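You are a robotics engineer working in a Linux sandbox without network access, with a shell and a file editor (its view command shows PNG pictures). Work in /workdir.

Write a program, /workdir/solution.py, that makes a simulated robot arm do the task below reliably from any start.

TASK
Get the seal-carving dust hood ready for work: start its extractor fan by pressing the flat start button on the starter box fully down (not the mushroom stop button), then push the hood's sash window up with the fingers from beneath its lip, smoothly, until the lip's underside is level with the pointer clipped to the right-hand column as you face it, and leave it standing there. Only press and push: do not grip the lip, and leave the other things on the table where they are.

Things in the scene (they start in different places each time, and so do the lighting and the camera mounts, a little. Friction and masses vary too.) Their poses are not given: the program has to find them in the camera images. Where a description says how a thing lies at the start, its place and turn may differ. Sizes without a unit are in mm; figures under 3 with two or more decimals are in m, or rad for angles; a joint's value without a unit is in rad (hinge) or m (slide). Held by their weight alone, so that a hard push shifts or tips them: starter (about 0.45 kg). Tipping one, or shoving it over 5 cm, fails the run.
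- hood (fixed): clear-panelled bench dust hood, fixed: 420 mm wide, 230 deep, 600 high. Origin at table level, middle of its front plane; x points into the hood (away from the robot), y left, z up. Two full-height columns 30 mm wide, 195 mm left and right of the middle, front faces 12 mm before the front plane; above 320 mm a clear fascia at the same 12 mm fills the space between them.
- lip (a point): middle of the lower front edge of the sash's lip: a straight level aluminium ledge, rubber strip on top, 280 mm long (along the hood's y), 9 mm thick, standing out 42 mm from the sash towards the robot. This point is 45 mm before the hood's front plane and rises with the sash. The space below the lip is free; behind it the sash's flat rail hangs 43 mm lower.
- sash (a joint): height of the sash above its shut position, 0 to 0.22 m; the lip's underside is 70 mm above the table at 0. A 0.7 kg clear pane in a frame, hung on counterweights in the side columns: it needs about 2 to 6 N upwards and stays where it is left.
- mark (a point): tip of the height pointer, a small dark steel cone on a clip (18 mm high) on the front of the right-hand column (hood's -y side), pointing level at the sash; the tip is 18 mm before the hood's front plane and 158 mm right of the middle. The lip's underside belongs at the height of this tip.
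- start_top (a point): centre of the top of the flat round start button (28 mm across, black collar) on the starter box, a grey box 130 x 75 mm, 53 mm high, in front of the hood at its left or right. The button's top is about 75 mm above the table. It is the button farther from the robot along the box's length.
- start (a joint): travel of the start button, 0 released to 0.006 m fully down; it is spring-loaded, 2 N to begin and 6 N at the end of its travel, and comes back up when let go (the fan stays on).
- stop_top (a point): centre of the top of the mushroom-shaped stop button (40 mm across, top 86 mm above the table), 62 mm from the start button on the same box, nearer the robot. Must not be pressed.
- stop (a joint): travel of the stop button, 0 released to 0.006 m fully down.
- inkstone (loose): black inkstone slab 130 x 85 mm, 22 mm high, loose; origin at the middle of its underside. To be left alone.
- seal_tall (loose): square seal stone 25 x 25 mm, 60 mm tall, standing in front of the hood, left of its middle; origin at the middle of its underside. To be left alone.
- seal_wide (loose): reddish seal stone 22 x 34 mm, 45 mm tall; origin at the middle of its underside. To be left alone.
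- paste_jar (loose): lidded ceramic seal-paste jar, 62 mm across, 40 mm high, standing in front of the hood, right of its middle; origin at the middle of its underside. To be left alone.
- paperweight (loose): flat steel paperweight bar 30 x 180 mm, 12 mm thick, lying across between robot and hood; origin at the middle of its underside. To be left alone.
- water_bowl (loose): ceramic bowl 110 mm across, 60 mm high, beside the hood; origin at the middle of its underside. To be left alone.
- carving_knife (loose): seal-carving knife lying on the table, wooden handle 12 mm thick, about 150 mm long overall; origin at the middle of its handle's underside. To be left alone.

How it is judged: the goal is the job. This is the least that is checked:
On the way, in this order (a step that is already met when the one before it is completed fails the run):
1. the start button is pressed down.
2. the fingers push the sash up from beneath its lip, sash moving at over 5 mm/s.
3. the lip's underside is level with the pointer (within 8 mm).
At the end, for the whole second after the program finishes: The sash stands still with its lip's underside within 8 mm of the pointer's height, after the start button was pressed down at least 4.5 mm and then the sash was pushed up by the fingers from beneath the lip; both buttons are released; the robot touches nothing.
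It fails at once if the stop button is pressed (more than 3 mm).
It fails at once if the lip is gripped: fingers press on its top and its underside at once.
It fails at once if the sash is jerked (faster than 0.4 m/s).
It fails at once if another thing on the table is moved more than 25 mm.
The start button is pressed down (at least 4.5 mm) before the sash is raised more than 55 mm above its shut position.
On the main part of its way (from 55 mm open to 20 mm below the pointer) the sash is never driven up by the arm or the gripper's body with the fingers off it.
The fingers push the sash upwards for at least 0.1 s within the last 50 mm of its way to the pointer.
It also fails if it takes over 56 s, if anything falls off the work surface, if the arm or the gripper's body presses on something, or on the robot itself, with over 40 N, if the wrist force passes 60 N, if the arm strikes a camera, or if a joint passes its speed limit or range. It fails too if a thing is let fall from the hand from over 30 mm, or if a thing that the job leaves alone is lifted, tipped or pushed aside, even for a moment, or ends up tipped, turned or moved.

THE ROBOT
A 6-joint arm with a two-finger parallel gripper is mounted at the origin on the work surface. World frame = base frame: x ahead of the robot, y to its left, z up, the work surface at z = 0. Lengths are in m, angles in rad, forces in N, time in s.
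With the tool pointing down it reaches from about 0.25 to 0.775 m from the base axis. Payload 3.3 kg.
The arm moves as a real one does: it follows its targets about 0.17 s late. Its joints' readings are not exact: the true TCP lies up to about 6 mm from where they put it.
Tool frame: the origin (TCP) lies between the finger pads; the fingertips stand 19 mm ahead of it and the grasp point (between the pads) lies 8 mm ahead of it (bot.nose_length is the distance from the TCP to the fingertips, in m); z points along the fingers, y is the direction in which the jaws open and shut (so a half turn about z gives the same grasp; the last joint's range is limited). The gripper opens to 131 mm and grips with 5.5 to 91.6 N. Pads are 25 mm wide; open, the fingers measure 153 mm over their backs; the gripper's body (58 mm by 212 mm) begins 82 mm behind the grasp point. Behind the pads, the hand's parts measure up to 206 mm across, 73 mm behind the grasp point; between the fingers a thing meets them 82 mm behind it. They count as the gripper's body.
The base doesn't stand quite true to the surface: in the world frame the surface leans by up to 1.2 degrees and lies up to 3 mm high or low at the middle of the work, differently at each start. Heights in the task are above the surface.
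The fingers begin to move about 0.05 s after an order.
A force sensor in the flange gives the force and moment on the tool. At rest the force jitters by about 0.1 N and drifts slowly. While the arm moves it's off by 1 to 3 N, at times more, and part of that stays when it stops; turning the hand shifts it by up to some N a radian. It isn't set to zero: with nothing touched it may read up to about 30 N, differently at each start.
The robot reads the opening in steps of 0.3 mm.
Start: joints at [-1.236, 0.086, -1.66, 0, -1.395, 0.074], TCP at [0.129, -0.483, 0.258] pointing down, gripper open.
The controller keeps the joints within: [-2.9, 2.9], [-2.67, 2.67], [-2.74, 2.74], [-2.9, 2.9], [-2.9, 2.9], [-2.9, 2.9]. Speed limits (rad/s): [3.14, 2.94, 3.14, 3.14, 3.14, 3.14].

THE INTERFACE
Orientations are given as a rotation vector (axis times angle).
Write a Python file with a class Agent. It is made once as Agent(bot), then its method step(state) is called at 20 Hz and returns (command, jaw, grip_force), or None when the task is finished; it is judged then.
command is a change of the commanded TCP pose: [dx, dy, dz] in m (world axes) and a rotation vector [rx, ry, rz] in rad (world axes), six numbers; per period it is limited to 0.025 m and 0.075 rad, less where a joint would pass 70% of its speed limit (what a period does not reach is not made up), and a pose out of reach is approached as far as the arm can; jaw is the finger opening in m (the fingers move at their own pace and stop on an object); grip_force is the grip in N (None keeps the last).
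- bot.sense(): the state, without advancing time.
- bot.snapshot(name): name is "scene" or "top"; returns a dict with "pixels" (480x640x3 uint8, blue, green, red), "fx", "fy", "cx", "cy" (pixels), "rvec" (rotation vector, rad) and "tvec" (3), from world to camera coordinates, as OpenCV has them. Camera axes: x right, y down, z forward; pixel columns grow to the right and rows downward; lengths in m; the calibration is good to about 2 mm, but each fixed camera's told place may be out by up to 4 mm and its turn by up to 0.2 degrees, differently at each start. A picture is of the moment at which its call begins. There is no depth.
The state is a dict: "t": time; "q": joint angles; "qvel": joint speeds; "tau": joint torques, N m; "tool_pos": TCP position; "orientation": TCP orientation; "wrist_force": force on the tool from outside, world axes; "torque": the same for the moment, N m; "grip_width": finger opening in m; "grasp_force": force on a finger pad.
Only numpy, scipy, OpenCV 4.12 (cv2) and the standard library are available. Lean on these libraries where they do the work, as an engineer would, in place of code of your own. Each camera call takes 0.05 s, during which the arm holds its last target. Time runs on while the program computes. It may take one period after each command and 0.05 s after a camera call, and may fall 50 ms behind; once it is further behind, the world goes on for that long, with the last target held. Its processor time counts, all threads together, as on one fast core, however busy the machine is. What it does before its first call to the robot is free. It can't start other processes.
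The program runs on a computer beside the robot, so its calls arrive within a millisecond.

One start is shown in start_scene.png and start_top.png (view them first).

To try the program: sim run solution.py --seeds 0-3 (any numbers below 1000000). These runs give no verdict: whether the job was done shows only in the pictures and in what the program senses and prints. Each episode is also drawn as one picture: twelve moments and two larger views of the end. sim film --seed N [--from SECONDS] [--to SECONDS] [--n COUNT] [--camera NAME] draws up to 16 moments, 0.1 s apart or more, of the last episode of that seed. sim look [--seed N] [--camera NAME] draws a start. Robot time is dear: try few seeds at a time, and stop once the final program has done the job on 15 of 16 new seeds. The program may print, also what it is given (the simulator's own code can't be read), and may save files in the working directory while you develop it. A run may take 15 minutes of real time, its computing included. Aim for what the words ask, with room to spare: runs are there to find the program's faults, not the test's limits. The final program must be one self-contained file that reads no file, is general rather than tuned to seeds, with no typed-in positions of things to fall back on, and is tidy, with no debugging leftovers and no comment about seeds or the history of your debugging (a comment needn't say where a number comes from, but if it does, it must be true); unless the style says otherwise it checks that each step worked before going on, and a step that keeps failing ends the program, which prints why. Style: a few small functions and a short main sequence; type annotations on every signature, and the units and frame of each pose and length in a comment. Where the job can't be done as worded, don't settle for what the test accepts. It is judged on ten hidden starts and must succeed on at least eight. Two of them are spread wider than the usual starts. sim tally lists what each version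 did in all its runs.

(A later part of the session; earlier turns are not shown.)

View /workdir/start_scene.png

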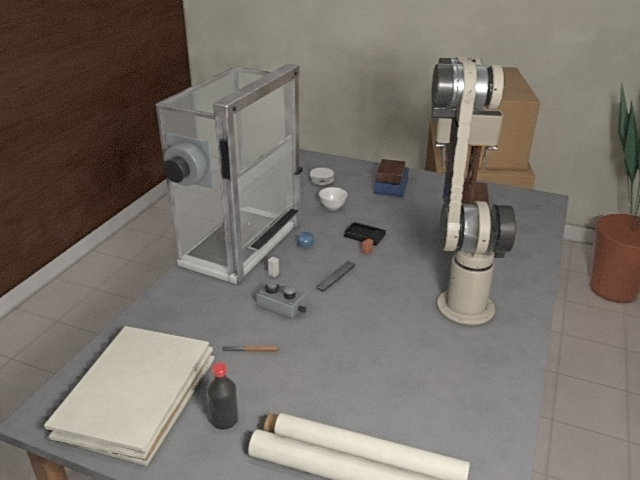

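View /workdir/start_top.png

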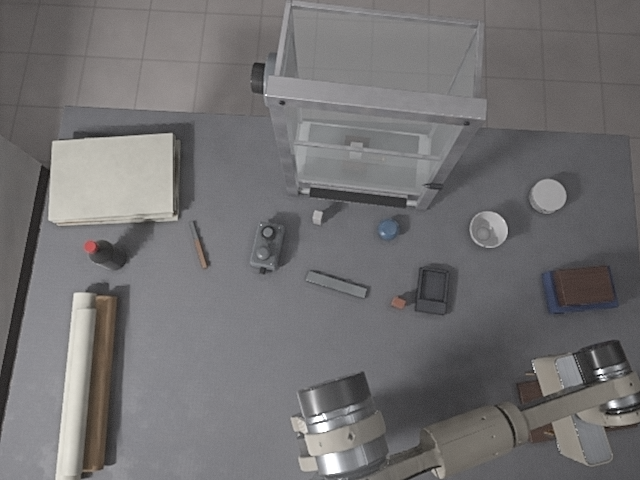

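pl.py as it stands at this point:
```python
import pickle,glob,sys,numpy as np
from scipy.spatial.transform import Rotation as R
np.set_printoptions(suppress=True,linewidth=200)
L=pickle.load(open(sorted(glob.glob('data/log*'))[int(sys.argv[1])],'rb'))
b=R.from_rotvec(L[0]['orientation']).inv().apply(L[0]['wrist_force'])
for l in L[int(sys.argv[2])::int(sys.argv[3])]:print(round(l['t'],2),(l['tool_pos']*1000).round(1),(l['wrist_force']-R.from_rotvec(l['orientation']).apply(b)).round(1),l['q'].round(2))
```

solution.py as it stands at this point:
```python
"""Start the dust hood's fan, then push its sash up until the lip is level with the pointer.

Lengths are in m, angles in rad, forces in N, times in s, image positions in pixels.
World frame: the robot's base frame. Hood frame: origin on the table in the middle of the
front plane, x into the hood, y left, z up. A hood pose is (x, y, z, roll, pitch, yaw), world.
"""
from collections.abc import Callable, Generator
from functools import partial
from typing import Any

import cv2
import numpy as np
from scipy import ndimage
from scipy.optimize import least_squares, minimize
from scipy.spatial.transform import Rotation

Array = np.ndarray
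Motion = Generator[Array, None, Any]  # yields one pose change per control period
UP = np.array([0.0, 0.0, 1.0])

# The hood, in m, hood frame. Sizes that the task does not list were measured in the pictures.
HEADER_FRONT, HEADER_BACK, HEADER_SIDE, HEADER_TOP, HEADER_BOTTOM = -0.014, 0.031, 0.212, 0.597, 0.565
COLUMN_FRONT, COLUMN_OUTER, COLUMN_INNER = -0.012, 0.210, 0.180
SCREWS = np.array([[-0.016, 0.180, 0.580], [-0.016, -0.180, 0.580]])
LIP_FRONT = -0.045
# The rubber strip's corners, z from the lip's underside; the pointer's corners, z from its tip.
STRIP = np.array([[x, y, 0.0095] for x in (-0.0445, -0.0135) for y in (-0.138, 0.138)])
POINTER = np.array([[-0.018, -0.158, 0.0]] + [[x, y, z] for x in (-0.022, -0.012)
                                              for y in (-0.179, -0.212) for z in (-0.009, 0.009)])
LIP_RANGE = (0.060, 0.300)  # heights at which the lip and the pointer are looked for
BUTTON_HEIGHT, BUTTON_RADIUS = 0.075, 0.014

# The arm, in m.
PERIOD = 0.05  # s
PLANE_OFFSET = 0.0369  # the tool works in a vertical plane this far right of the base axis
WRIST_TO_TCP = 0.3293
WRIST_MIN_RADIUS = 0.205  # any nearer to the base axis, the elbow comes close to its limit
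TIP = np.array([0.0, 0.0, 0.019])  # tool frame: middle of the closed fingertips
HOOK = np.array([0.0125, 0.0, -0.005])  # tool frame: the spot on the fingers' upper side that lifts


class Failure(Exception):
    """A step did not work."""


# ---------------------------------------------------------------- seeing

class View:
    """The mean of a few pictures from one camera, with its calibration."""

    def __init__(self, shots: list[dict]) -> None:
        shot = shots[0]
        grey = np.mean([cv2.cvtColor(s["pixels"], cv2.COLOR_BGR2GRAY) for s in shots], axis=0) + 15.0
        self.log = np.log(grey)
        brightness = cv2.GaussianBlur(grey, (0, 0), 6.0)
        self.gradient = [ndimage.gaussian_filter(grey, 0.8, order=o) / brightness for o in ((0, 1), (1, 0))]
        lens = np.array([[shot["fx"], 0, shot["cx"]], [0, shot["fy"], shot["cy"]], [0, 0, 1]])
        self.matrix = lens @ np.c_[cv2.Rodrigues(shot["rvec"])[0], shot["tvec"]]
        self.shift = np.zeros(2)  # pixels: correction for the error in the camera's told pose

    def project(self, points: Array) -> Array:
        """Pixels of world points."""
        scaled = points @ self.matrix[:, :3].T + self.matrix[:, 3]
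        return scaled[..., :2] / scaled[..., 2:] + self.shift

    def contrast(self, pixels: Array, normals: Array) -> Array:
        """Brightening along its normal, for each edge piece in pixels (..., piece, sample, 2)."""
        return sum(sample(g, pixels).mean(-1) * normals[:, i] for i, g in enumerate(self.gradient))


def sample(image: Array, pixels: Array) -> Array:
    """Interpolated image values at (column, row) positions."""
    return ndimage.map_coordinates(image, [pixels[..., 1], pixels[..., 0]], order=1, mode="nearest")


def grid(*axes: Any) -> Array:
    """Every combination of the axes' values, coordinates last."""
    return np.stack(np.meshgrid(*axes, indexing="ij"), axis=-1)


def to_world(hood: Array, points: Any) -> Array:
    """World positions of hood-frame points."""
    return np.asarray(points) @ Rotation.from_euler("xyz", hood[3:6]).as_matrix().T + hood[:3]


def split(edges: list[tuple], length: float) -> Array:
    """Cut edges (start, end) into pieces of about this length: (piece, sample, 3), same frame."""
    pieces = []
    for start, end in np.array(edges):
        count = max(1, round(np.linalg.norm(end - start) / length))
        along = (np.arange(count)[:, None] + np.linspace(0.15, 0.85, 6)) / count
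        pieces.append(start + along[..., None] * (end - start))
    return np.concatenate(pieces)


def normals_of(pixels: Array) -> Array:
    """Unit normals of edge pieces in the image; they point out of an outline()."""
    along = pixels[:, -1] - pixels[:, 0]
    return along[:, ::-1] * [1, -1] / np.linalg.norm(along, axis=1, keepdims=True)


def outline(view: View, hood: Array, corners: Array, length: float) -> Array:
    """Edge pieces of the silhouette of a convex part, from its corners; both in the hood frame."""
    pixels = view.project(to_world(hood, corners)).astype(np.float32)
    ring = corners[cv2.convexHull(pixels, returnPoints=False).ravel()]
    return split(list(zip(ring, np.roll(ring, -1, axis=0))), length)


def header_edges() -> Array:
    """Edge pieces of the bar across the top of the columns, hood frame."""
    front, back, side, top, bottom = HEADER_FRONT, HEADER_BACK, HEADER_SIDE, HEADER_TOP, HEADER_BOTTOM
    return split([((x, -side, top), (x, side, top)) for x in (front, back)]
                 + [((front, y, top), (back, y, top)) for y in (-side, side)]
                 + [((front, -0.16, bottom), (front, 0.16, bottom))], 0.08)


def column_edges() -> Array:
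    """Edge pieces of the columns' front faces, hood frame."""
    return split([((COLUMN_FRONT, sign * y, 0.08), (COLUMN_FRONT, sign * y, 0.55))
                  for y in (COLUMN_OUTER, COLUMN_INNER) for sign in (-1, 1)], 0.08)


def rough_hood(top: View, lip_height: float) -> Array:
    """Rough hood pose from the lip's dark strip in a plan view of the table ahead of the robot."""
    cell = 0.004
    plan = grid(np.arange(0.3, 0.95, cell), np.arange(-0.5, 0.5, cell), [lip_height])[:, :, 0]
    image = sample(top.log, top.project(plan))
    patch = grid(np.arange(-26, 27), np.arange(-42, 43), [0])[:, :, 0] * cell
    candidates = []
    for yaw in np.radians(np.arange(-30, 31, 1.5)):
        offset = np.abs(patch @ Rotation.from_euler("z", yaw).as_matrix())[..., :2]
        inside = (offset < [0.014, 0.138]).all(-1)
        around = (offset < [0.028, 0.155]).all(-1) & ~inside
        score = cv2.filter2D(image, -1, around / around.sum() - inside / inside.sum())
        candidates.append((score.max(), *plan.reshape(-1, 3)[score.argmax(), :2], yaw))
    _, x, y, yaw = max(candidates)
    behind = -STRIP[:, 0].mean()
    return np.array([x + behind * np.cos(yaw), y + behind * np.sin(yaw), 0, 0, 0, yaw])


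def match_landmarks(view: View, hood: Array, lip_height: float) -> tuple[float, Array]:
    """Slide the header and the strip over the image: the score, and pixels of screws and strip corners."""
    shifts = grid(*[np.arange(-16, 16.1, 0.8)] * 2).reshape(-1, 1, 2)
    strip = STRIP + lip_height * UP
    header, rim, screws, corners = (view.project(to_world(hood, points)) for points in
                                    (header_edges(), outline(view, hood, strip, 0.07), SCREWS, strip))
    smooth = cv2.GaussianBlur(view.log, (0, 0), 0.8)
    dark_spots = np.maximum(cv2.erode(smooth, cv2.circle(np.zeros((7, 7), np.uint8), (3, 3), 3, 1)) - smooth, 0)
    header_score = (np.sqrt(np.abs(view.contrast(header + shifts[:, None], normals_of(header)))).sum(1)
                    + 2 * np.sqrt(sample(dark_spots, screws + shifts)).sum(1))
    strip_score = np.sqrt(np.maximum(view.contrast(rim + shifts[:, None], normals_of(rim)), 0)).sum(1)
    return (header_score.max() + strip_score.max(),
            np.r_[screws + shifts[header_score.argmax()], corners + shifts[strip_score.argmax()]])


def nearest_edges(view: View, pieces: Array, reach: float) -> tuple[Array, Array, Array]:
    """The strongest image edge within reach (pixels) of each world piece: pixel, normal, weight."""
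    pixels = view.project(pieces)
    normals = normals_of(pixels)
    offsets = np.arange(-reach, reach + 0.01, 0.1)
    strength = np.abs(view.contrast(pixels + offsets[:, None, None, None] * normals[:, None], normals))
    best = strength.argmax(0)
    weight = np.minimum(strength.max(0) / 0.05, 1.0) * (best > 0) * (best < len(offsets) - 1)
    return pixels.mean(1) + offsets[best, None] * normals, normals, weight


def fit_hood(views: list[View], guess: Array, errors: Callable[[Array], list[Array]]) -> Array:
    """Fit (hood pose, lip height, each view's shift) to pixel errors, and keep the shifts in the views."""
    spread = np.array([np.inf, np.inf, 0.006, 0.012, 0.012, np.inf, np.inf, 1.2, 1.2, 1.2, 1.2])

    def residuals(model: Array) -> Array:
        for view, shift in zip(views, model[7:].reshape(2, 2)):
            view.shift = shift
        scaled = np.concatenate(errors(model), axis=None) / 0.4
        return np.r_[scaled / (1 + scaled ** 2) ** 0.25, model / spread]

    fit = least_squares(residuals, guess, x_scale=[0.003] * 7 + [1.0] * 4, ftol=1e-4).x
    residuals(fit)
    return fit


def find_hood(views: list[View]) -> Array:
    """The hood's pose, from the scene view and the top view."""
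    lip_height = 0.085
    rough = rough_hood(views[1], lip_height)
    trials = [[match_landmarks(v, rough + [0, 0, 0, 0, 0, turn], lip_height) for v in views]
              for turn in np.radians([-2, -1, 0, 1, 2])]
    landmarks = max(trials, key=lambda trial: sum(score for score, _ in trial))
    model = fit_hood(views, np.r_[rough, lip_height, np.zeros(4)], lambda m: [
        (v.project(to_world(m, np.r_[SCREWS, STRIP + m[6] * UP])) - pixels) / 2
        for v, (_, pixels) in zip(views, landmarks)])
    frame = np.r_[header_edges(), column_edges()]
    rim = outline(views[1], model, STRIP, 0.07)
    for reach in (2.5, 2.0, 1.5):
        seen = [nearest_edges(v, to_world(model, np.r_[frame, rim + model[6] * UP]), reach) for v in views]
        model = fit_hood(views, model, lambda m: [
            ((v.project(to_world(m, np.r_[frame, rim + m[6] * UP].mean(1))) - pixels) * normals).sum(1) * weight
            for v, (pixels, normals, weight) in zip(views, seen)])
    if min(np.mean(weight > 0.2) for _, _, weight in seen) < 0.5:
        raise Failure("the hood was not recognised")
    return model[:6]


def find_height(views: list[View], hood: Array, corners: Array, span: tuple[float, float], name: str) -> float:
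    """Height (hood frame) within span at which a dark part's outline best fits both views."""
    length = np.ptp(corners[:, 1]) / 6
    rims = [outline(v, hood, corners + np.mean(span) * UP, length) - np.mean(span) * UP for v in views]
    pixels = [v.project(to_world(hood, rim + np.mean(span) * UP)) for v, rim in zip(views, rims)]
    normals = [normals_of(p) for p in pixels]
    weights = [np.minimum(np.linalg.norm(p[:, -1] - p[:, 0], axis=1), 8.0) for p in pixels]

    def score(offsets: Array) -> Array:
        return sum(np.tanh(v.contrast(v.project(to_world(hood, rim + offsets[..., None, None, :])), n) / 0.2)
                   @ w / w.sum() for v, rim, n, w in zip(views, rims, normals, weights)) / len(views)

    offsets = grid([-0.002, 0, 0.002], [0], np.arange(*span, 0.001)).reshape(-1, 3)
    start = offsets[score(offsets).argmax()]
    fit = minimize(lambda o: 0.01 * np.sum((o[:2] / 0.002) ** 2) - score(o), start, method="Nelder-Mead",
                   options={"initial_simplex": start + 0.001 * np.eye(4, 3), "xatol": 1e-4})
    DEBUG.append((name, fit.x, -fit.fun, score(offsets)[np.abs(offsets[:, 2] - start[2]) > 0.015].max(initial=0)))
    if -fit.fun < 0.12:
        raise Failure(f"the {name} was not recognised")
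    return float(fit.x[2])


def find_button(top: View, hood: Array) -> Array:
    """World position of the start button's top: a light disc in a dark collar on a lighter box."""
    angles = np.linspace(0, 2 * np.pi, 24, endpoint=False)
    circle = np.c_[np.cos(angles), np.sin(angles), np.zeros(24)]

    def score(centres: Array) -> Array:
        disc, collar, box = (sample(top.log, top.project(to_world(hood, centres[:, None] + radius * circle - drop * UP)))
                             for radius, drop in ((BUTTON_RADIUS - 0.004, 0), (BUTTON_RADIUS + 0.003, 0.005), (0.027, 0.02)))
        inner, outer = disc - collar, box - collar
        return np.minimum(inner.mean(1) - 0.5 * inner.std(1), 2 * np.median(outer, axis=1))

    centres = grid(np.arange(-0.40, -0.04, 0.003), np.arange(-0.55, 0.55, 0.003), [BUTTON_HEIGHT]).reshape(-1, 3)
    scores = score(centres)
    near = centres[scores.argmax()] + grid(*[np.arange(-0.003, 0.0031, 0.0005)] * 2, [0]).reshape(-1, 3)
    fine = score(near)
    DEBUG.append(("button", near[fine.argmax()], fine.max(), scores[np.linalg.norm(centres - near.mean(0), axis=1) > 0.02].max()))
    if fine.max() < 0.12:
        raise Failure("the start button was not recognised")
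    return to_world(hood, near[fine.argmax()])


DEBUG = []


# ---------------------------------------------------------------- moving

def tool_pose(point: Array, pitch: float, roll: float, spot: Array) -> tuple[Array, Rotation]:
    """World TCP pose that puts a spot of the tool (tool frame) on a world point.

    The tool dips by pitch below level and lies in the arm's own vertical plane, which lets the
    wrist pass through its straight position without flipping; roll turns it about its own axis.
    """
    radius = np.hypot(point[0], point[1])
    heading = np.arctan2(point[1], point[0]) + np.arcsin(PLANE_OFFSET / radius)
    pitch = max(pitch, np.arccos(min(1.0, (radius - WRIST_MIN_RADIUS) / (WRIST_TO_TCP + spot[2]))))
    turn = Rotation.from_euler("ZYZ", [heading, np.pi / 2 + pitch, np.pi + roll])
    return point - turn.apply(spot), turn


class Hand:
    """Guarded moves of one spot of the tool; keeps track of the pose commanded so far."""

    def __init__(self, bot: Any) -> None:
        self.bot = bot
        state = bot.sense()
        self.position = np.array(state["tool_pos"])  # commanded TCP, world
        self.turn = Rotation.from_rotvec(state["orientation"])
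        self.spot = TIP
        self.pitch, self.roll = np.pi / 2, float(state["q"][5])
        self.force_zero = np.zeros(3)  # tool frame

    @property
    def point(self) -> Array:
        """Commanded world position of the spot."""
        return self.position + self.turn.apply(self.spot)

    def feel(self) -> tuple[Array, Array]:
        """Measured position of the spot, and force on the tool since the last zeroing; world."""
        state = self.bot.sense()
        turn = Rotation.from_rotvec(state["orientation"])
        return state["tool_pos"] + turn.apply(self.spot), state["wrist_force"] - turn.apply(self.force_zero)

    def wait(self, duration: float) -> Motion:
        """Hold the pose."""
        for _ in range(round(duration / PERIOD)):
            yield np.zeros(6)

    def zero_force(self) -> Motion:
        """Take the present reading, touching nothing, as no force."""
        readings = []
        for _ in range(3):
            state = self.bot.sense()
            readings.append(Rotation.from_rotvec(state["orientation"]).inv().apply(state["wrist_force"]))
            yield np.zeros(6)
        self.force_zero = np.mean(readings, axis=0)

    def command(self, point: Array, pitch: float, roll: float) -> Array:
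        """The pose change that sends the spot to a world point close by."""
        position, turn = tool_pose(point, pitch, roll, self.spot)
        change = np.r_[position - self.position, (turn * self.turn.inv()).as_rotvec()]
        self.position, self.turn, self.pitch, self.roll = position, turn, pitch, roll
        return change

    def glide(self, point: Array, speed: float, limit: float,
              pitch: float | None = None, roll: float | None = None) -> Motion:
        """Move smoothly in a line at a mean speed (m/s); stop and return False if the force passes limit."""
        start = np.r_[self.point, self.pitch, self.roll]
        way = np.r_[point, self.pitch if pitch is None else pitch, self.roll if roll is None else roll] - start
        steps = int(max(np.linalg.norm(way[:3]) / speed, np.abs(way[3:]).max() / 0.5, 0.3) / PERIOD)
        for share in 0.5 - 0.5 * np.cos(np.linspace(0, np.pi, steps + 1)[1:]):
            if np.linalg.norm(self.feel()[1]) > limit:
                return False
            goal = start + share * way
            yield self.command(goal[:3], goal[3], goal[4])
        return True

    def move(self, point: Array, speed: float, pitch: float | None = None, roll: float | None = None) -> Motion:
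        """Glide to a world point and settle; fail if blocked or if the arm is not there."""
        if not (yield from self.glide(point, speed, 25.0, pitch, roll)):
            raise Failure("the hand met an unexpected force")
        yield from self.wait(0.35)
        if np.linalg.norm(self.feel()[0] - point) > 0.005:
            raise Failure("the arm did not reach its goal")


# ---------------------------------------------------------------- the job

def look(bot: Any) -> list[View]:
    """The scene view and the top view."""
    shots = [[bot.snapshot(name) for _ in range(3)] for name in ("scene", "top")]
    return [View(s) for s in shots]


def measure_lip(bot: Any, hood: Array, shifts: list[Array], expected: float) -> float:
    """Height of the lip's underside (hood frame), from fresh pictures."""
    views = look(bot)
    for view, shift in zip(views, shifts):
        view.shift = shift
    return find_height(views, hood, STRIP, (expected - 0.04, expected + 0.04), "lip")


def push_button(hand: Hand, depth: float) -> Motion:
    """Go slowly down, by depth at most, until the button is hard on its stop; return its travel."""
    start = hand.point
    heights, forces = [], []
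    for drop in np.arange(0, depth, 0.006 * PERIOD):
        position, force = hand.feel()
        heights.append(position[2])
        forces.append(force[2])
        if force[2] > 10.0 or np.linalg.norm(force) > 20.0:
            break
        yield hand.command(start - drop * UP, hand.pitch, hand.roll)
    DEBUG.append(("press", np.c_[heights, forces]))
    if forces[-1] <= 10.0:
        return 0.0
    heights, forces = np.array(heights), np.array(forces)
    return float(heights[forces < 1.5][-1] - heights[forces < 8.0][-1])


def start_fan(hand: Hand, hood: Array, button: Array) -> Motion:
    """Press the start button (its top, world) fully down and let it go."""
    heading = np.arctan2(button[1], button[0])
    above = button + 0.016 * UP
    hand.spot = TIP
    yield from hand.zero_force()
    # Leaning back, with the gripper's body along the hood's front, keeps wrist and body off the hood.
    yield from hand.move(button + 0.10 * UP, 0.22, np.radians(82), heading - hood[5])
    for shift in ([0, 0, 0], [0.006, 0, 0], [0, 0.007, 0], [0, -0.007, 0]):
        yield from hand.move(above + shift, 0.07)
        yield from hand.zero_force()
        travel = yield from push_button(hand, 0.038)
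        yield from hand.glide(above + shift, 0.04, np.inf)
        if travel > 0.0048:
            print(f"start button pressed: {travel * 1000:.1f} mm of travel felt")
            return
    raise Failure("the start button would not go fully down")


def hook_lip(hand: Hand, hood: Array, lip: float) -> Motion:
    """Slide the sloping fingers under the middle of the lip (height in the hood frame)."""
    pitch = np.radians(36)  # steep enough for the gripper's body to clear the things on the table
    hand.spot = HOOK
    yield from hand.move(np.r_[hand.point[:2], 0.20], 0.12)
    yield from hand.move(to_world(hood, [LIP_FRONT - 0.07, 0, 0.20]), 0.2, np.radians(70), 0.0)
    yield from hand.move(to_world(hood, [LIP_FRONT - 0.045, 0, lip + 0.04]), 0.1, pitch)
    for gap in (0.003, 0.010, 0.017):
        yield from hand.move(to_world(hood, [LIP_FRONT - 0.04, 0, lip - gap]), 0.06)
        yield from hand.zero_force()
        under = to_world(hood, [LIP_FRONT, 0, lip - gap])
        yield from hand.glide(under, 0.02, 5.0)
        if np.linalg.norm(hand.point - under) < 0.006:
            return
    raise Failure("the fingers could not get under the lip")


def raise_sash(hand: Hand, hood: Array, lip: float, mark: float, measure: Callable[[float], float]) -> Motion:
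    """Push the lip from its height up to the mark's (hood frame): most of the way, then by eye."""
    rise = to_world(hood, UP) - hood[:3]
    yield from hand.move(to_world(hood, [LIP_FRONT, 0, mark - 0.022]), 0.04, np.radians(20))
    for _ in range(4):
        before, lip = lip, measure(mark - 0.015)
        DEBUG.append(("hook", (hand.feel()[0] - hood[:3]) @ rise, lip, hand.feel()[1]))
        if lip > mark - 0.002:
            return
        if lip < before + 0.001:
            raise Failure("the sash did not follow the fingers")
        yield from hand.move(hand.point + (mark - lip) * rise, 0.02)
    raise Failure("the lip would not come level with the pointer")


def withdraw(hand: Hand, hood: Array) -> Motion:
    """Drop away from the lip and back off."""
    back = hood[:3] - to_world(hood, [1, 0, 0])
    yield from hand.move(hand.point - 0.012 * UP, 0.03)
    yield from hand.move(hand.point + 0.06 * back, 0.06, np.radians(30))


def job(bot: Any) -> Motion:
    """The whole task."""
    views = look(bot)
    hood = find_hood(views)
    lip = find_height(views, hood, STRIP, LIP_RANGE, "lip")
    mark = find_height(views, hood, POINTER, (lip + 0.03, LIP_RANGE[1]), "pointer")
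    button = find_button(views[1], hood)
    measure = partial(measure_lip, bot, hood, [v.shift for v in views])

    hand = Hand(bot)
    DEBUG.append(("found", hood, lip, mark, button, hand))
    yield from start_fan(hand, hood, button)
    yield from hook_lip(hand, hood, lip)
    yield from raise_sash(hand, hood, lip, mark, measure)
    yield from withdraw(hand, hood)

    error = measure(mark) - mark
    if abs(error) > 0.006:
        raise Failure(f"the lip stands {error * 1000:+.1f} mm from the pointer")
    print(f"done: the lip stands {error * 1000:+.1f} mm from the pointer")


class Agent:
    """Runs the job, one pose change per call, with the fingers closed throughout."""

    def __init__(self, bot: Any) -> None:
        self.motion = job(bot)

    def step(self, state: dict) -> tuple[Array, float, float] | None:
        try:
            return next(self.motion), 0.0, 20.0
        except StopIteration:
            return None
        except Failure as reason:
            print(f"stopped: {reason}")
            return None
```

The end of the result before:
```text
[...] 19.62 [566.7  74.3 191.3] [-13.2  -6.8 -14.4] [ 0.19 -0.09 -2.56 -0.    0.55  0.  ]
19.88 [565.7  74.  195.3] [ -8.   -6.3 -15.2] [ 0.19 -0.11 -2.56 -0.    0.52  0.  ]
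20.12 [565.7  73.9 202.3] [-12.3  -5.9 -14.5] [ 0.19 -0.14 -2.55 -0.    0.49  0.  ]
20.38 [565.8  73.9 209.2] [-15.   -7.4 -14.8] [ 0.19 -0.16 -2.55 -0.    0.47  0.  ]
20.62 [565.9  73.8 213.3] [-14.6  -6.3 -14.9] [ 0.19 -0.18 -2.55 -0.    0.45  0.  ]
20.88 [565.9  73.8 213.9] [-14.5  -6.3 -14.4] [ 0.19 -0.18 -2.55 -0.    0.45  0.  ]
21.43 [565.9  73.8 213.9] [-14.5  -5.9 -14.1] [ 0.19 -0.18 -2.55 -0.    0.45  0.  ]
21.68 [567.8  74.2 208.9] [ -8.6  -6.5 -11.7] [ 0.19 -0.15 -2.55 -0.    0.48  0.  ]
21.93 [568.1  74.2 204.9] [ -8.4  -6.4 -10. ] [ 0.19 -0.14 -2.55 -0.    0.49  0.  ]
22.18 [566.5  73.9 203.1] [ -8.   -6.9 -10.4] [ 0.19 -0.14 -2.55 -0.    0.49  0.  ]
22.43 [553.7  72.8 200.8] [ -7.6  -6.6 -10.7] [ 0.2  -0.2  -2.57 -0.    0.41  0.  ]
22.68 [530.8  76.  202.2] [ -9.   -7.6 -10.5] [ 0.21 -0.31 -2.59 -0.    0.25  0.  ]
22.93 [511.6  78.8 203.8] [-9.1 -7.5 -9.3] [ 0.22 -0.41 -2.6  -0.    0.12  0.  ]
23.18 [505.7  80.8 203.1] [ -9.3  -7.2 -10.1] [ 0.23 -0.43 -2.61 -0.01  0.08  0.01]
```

```bash
cd /workdir; python3 - <<'E'
s=open('solution.py').read()
s=s.replace("to_world(hood, [LIP_FRONT, 0, mark - 0.022]), 0.04, np.radians(20))","to_world(hood, [LIP_FRONT - 0.002, 0, mark - 0.018]), 0.035, np.radians(12))")
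s=s.replace("hand.point + 0.06 * back, 0.06, np.radians(30))","hand.point + 0.06 * back, 0.06)")
s=s.replace('''        if not (yield from self.glide(point, speed, 25.0, pitch, roll)):''','''        yield from self.zero_force()
        if not (yield from self.glide(point, speed, 25.0, pitch, roll)):''')
s=s.replace("    hand.spot = TIP\n    yield from hand.zero_force()\n","    hand.spot = TIP\n")
open('solution.py','w').write(s)
E
cat > probe1.py <<'E'
def creep(hand,hood,d,dist,thr):
    yield from hand.zero_force()
    d=to_world(hood,d)-hood[:3];p=hand.point;H=[]
    for s in np.arange(0,dist,.004*PERIOD):
        x,f=hand.feel();H.append((x,-f@d))
        if -f@d>thr or np.linalg.norm(f)>12:break
        yield hand.command(p+s*d,hand.pitch,hand.roll)
    loc=lambda x:(x-hood[:3])@Rotation.from_euler('xyz',hood[3:]).as_matrix()
    print('creep',[((loc(x)*1000).round(1).tolist(),round(float(f),1)) for x,f in H[-5:]])
    return loc(H[-1][0])
def extra(bot):
    _,hood,lip,mark,button,hand=[d for d in DEBUG if d[0]=='found'][0]
    hand.spot=np.array([.0125,0,.019]);W=lambda *p:to_world(hood,p)
    yield from hand.move(W(-.06,-.11,mark-.025),.1,np.radians(-3))
    yield from hand.move(W(-.026,-.195,mark-.025),.1)
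    c=yield from creep(hand,hood,[1,0,0],.03,3)
    yield from hand.move(W(c[0]-.003,-.195,mark-.021),.03)
    a=yield from creep(hand,hood,[0,0,1],.03,2)
    yield from hand.move(W(c[0]-.012,-.195,mark-.025),.03)
    yield from hand.move(W(c[0]-.015,-.11,mark-.025),.08)
    yield from hand.move(W(c[0]-.015,-.11,mark-.012),.03)
    b=yield from creep(hand,hood,[0,0,1],.03,2)
    print('TOUCH lip - pointer',(b[2]-a[2]-.009)*1000)
E
cat > probe2.py <<'E'
def job(bot):
    views=look(bot);hood=find_hood(views);button=find_button(views[1],hood);hand=Hand(bot);print(button)
    yield from hand.move(button+.1*UP,.22,np.radians(82),np.arctan2(button[1],button[0])-hood[5])
    for s in ([0,0],[.012,0],[.02,0],[-.011,0],[0,.012],[0,-.012],[0,.02],[0,-.02]):
        p=button+np.r_[s,.014]
        yield from hand.move(p,.07);yield from hand.zero_force()
        t=yield from push_button(hand,.034);d=DEBUG.pop()[1]
        print(s,round(t*1000,1),'end z',d[-1].round(4),hand.feel()[1].round(1))
        yield from hand.glide(p,.04,np.inf)
E
cat solution.py devtail.py probe1.py > dev.py; sim run dev.py --seeds 7,8 | grep -v 'press \['; cat solution.py devtail.py probe2.py > dev2.py; sim run dev2.py --seeds 5
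```

```text
seed 7: ran (46.88 s, 0.83 s of it while the program computed)
  peaks (forces smoothed over 0.04 s; joint_speed as a share of its limit): {'wrist_N': 14.58, 'joint_speed': 0.44}
  printed:
    start button pressed: 5.9 mm of travel felt
    done: the lip stands -0.2 mm from the pointer
    creep [([-11.9, -195.3, 144.0], 1.0), ([-11.7, -195.3, 143.9], 0.9), ([-11.5, -195.3, 144.0], 0.9), ([-11.3, -195.3, 144.0], 1.0), ([-11.1, -195.4, 144.0], 5.0)]
    creep [([-14.1, -195.1, 162.3], 0.2), ([-14.1, -195.2, 162.5], 0.2), ([-14.1, -195.2, 162.6], 1.1), ([-14.1, -195.2, 162.6], 1.3), ([-14.1, -195.2, 162.7], 2.1)]
    creep [([-26.1, -110.0, 174.7], -0.0), ([-26.1, -110.0, 174.9], -0.2), ([-26.1, -110.0, 175.1], 0.4), ([-26.2, -110.0, 175.0], 1.2), ([-26.1, -110.0, 175.1], 2.1)]
    TOUCH lip - pointer 3.4277174017029544
    lip [-0.0005 -0.0006  0.1022] 0.7871463837734015 0.4438781506078088
    pointer [0.0012 0.0005 0.1685] 0.6544893966209969 0.3405516904147424
    button [-0.196  0.241  0.075] 0.7944457657934458 0.18429028386894591
    found [ 0.6908 -0.0602 -0.0027  0.0129 -0.0076 -0.0871] 0.10224900333336166 0.1685069425298366 [0.5158 0.196  0.0739]
    lip [-0.0004 -0.0005  0.1425] 0.7726387624271229 0.43506657626962736
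    hook 0.1512785985929903 0.14248181201021626 [ 0.6093 -0.196  -1.6895]
    lip [-0.0008 -0.0006  0.1683] 0.7863966238968566 0.40340057224645565
    hook 0.17689530505746054 0.16827190238307493 [-4.9236  0.6117 -1.1576]
    lip [-0.0008 -0.0006  0.1683] 0.7919278672780204 0.41605322179161874
    qmin [-1.236  -0.3582 -2.5296 -0.0021 -1.3953 -0.002 ] qmax [ 0.4312  0.6786 -1.6608  0.0015  1.4423  0.4619]
seed 8: ran (29.54 s, 0.79 s of it while the program computed)
  peaks (forces smoothed over 0.04 s; joint_speed as a share of its limit): {'wrist_N': 14.21, 'joint_speed': 0.6}
  printed:
    start button pressed: 5.4 mm of travel felt
    done: the lip stands -1.4 mm from the pointer
    stopped: the arm did not reach its goal
    lip [-0.0002 -0.0001  0.0847] 0.7509711796012802 0.4830230840083957
    pointer [0.0008 0.0004 0.2062] 0.6556430037494427 0.47466099329384553
    button [-0.212 -0.347  0.075] 0.900965411928274 0.19875247400768886
    found [ 0.5835  0.0446 -0.005  -0.0035  0.0076  0.084 ] 0.08466959040042489 0.20621591720964808 [ 0.402  -0.3187  0.0728]
    lip [-0.0003 -0.0003  0.1821] 0.8034093461903099 0.4872905600916721
    hook 0.18873072760596002 0.182109098996801 [ 3.6282 -0.3419 -6.3348]
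    lip [-0.0001 -0.0002  0.2052] 0.8144266212781419 0.47890400171578096
    hook 0.21257503090762891 0.20519020126227286 [-5.6451 -1.0527  0.6119]
    lip [-0.     -0.0002  0.2048] 0.8168355032240836 0.4905124512721491
    qmin [-1.236  -0.5102 -2.7106 -0.0061 -1.3952 -0.775 ] qmax [ 0.1535  0.3525 -1.6608  0.0045  1.2921  0.0741]
seed 7 drawn, picture: /workdir/pics/film_16_7.png
seed 8 drawn, picture: /workdir/pics/film_16_8.png
2 run
seed 5: ran (37.38 s, 0.72 s of it while the program computed)
  peaks (forces smoothed over 0.04 s; joint_speed as a share of its limit): {'wrist_N': 15.09, 'joint_speed': 0.22}
  printed:
    [ 0.44230346 -0.2855628   0.06502926]
    [0, 0] 6.2 end z [ 0.0662 11.0148] [-2.6  3.1 11. ]
    [0.012, 0] 5.7 end z [ 0.0663 11.2906] [-1.   2.7 11.3]
    [0.02, 0] 6.8 end z [ 0.0659 10.4066] [-1.9  1.4 10.4]
    [-0.011, 0] 6.1 end z [ 0.0655 12.3397] [-3.6  3.  12.3]
    [0, 0.012] 6.2 end z [ 0.0655 11.3082] [-1.6  2.7 11.3]
    [0, -0.012] 6.5 end z [ 0.0661 10.0514] [-1.   2.7 10.1]
    [0, 0.02] 6.5 end z [ 0.0655 11.3627] [-1.8  3.8 11.4]
    [0, -0.02] 0.3 end z [ 0.062  10.7237] [-3.3  2.  10.7]
    button [-0.186 -0.328  0.075] 0.6728116807320895 0.1641771501563537
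    qmin [-1.236  -0.0084 -1.9648  0.0001 -1.3952 -0.5047] qmax [-0.4695  0.2384 -1.6608  0.0007 -0.8609  0.0741]
seed 5 drawn, picture: /workdir/pics/film_17_5.png
1 run
```

```bash
cd /workdir; ls -l data/log*; python3 pl.py -3 0 4 | tail -40;python3 pl.py -2 0 4 | tail -3
```

View /workdir/pics/film_16_8.png

```text
-rw-r--r-- 1 agent agent 217158 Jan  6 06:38 data/log1799217538736127420.pkl
-rw-r--r-- 1 agent agent 263760 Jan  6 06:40 data/log1799217619697134531.pkl
-rw-r--r-- 1 agent agent 437124 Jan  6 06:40 data/log1799217623444900585.pkl
-rw-r--r-- 1 agent agent 351945 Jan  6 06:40 data/log1799217644161545615.pkl
19.49 [540.3  41.1 160.9] [11.2  3.   2. ] [ 0.14  0.06 -2.65 -0.    0.89  0.  ]
19.69 [540.3  41.1 165.7] [10.3  2.7  2.8] [ 0.14  0.06 -2.65 -0.    0.91  0.  ]
19.89 [540.4  41.1 169.1] [9.9 2.2 2.8] [ 0.14  0.06 -2.65 -0.    0.93  0.  ]
20.09 [540.4  41.1 170.5] [10.3  2.1  2.6] [ 0.14  0.07 -2.66 -0.    0.94  0.  ]
20.29 [540.4  41.2 170.7] [10.8  2.   2.3] [ 0.14  0.07 -2.66 -0.    0.94  0.  ]
20.79 [540.3  41.3 170.7] [ 8.8 -0.1  3.2] [ 0.14  0.07 -2.66 -0.    0.94  0.  ]
20.99 [540.3  41.5 170.7] [8.  0.5 4.8] [ 0.14  0.07 -2.66 -0.    0.94  0.  ]
21.19 [540.   41.5 172.4] [10.8  0.6  1.1] [ 0.14  0.05 -2.66 -0.    0.93  0.  ]
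21.39 [540.2  41.5 178.9] [8.4 1.4 1.8] [ 0.14  0.02 -2.66 -0.    0.9   0.  ]
21.59 [540.3  41.6 185.3] [ 6.  -0.2  1.6] [ 0.14 -0.01 -2.66 -0.    0.88  0.  ]
21.79 [540.4  41.6 190.8] [5.4 0.4 2.9] [ 0.14 -0.03 -2.66 -0.    0.85  0.  ]
21.99 [540.5  41.6 194.1] [ 4.  -0.2  3. ] [ 0.14 -0.05 -2.66 -0.    0.84  0.  ]
22.19 [540.5  41.6 194.6] [ 4.  -0.2  3.4] [ 0.14 -0.05 -2.66 -0.    0.83  0.  ]
22.69 [540.4  41.6 194.6] [ 4.2 -0.3  3.4] [ 0.14 -0.05 -2.66 -0.    0.83  0.  ]
22.89 [540.4  41.6 194.6] [ 4.3 -0.2  3. ] [ 0.14 -0.05 -2.66 -0.    0.83  0.  ]
23.09 [540.4  41.6 191.3] [8.3 2.1 7.5] [ 0.14 -0.03 -2.66 -0.    0.86  0.  ]
23.29 [539.2  41.4 181.3] [8.5 1.8 6.1] [ 0.14  0.   -2.66 -0.    0.88  0.  ]
23.49 [540.3  41.6 182.5] [8.5 1.4 6.6] [ 0.14  0.01 -2.66 -0.    0.89  0.  ]
23.69 [540.5  41.6 182.8] [8.1 1.3 6.2] [ 0.14  0.01 -2.66 -0.    0.89  0.  ]
23.89 [540.3  41.6 183.1] [8.7 0.8 6.6] [ 0.14  0.   -2.66 -0.    0.89  0.  ]
24.09 [528.6  40.6 182.8] [9.2 1.3 8. ] [ 0.15 -0.03 -2.69 -0.    0.88  0.  ]
24.29 [511.8  39.2 180.2] [10.   1.8  6.1] [ 0.15 -0.23 -2.71 -0.    0.58  0.  ]
24.49 [492.4  37.6 184.1] [9.5 2.1 6.2] [ 0.15 -0.42 -2.71 -0.    0.27  0.  ]
24.69 [481.4  36.6 184.3] [9.7 1.7 5.5] [ 0.15 -0.5  -2.7  -0.01  0.12  0.  ]
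24.89 [479.   36.3 182.3] [10.8  1.9  5.2] [ 0.15 -0.51 -2.7  -0.01  0.09  0.01]
25.39 [479.4  36.3 183.1] [10.6  1.7  5.5] [ 0.15 -0.51 -2.69 -0.01  0.08  0.01]
25.59 [479.4  36.3 183.2] [10.4  2.6  5.2] [ 0.15 -0.51 -2.69 -0.01  0.08  0.01]
25.79 [485.6  26.1 186.9] [9.  2.2 5.9] [ 0.13 -0.49 -2.69 -0.    0.13  0.  ]
25.99 [494.8   2.8 185.5] [9.2 2.3 6.7] [ 0.08 -0.43 -2.7  -0.    0.24 -0.  ]
26.19 [505.1 -25.7 182.1] [9.4 1.6 6.3] [ 0.02 -0.33 -2.71  0.    0.42 -0.  ]
26.39 [513.3 -50.5 176.8] [8.6 0.9 7.2] [-0.03 -0.19 -2.71  0.    0.63 -0.  ]
26.59 [514.8 -63.7 169. ] [7.7 1.2 4.9] [-0.05 -0.09 -2.71  0.    0.77 -0.  ]
26.79 [515.9 -66.6 171. ] [6.6 2.  5.9] [-0.06 -0.07 -2.71  0.    0.8  -0.  ]
26.99 [516.2 -67.3 172.1] [7.3 1.2 6.4] [-0.06 -0.07 -2.71  0.    0.81 -0.  ]
27.19 [517.2 -68.9 173.3] [7.3 2.1 6.5] [-0.06 -0.05 -2.71  0.    0.84 -0.  ]
27.39 [526.  -80.1 176.5] [6.9 1.8 7.8] [-0.08  0.12 -2.68  0.    1.09 -0.  ]
27.59 [ 534.8 -101.5  160.1] [5.1 0.9 4.7] [-0.12  0.31 -2.63  0.    1.28 -0.  ]
27.79 [ 549.3 -125.6  169.5] [6.6 2.2 7. ] [-0.16  0.34 -2.58  0.    1.29 -0.  ]
27.99 [ 556.8 -139.7  169.6] [5.7 0.8 7.2] [-0.18  0.35 -2.56 -0.    1.28 -0.  ]
28.19 [ 557.5 -141.6  167.7] [5.4 0.8 7.1] [-0.19  0.35 -2.55 -0.    1.28  0.  ]
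45.03 [ 635.1 -165.9  156.4] [-4.4 -3.7 -9.8] [-0.2   0.55 -2.33 -0.    1.31  0.  ]
45.23 [ 635.  -166.   157.2] [ -4.1  -3.8 -10.4] [-0.2   0.55 -2.33 -0.    1.31  0.  ]
45.43 [ 635.1 -165.9  158. ] [-3.7 -3.6 -9.4] [-0.2   0.55 -2.33 -0.    1.31  0.  ]
```

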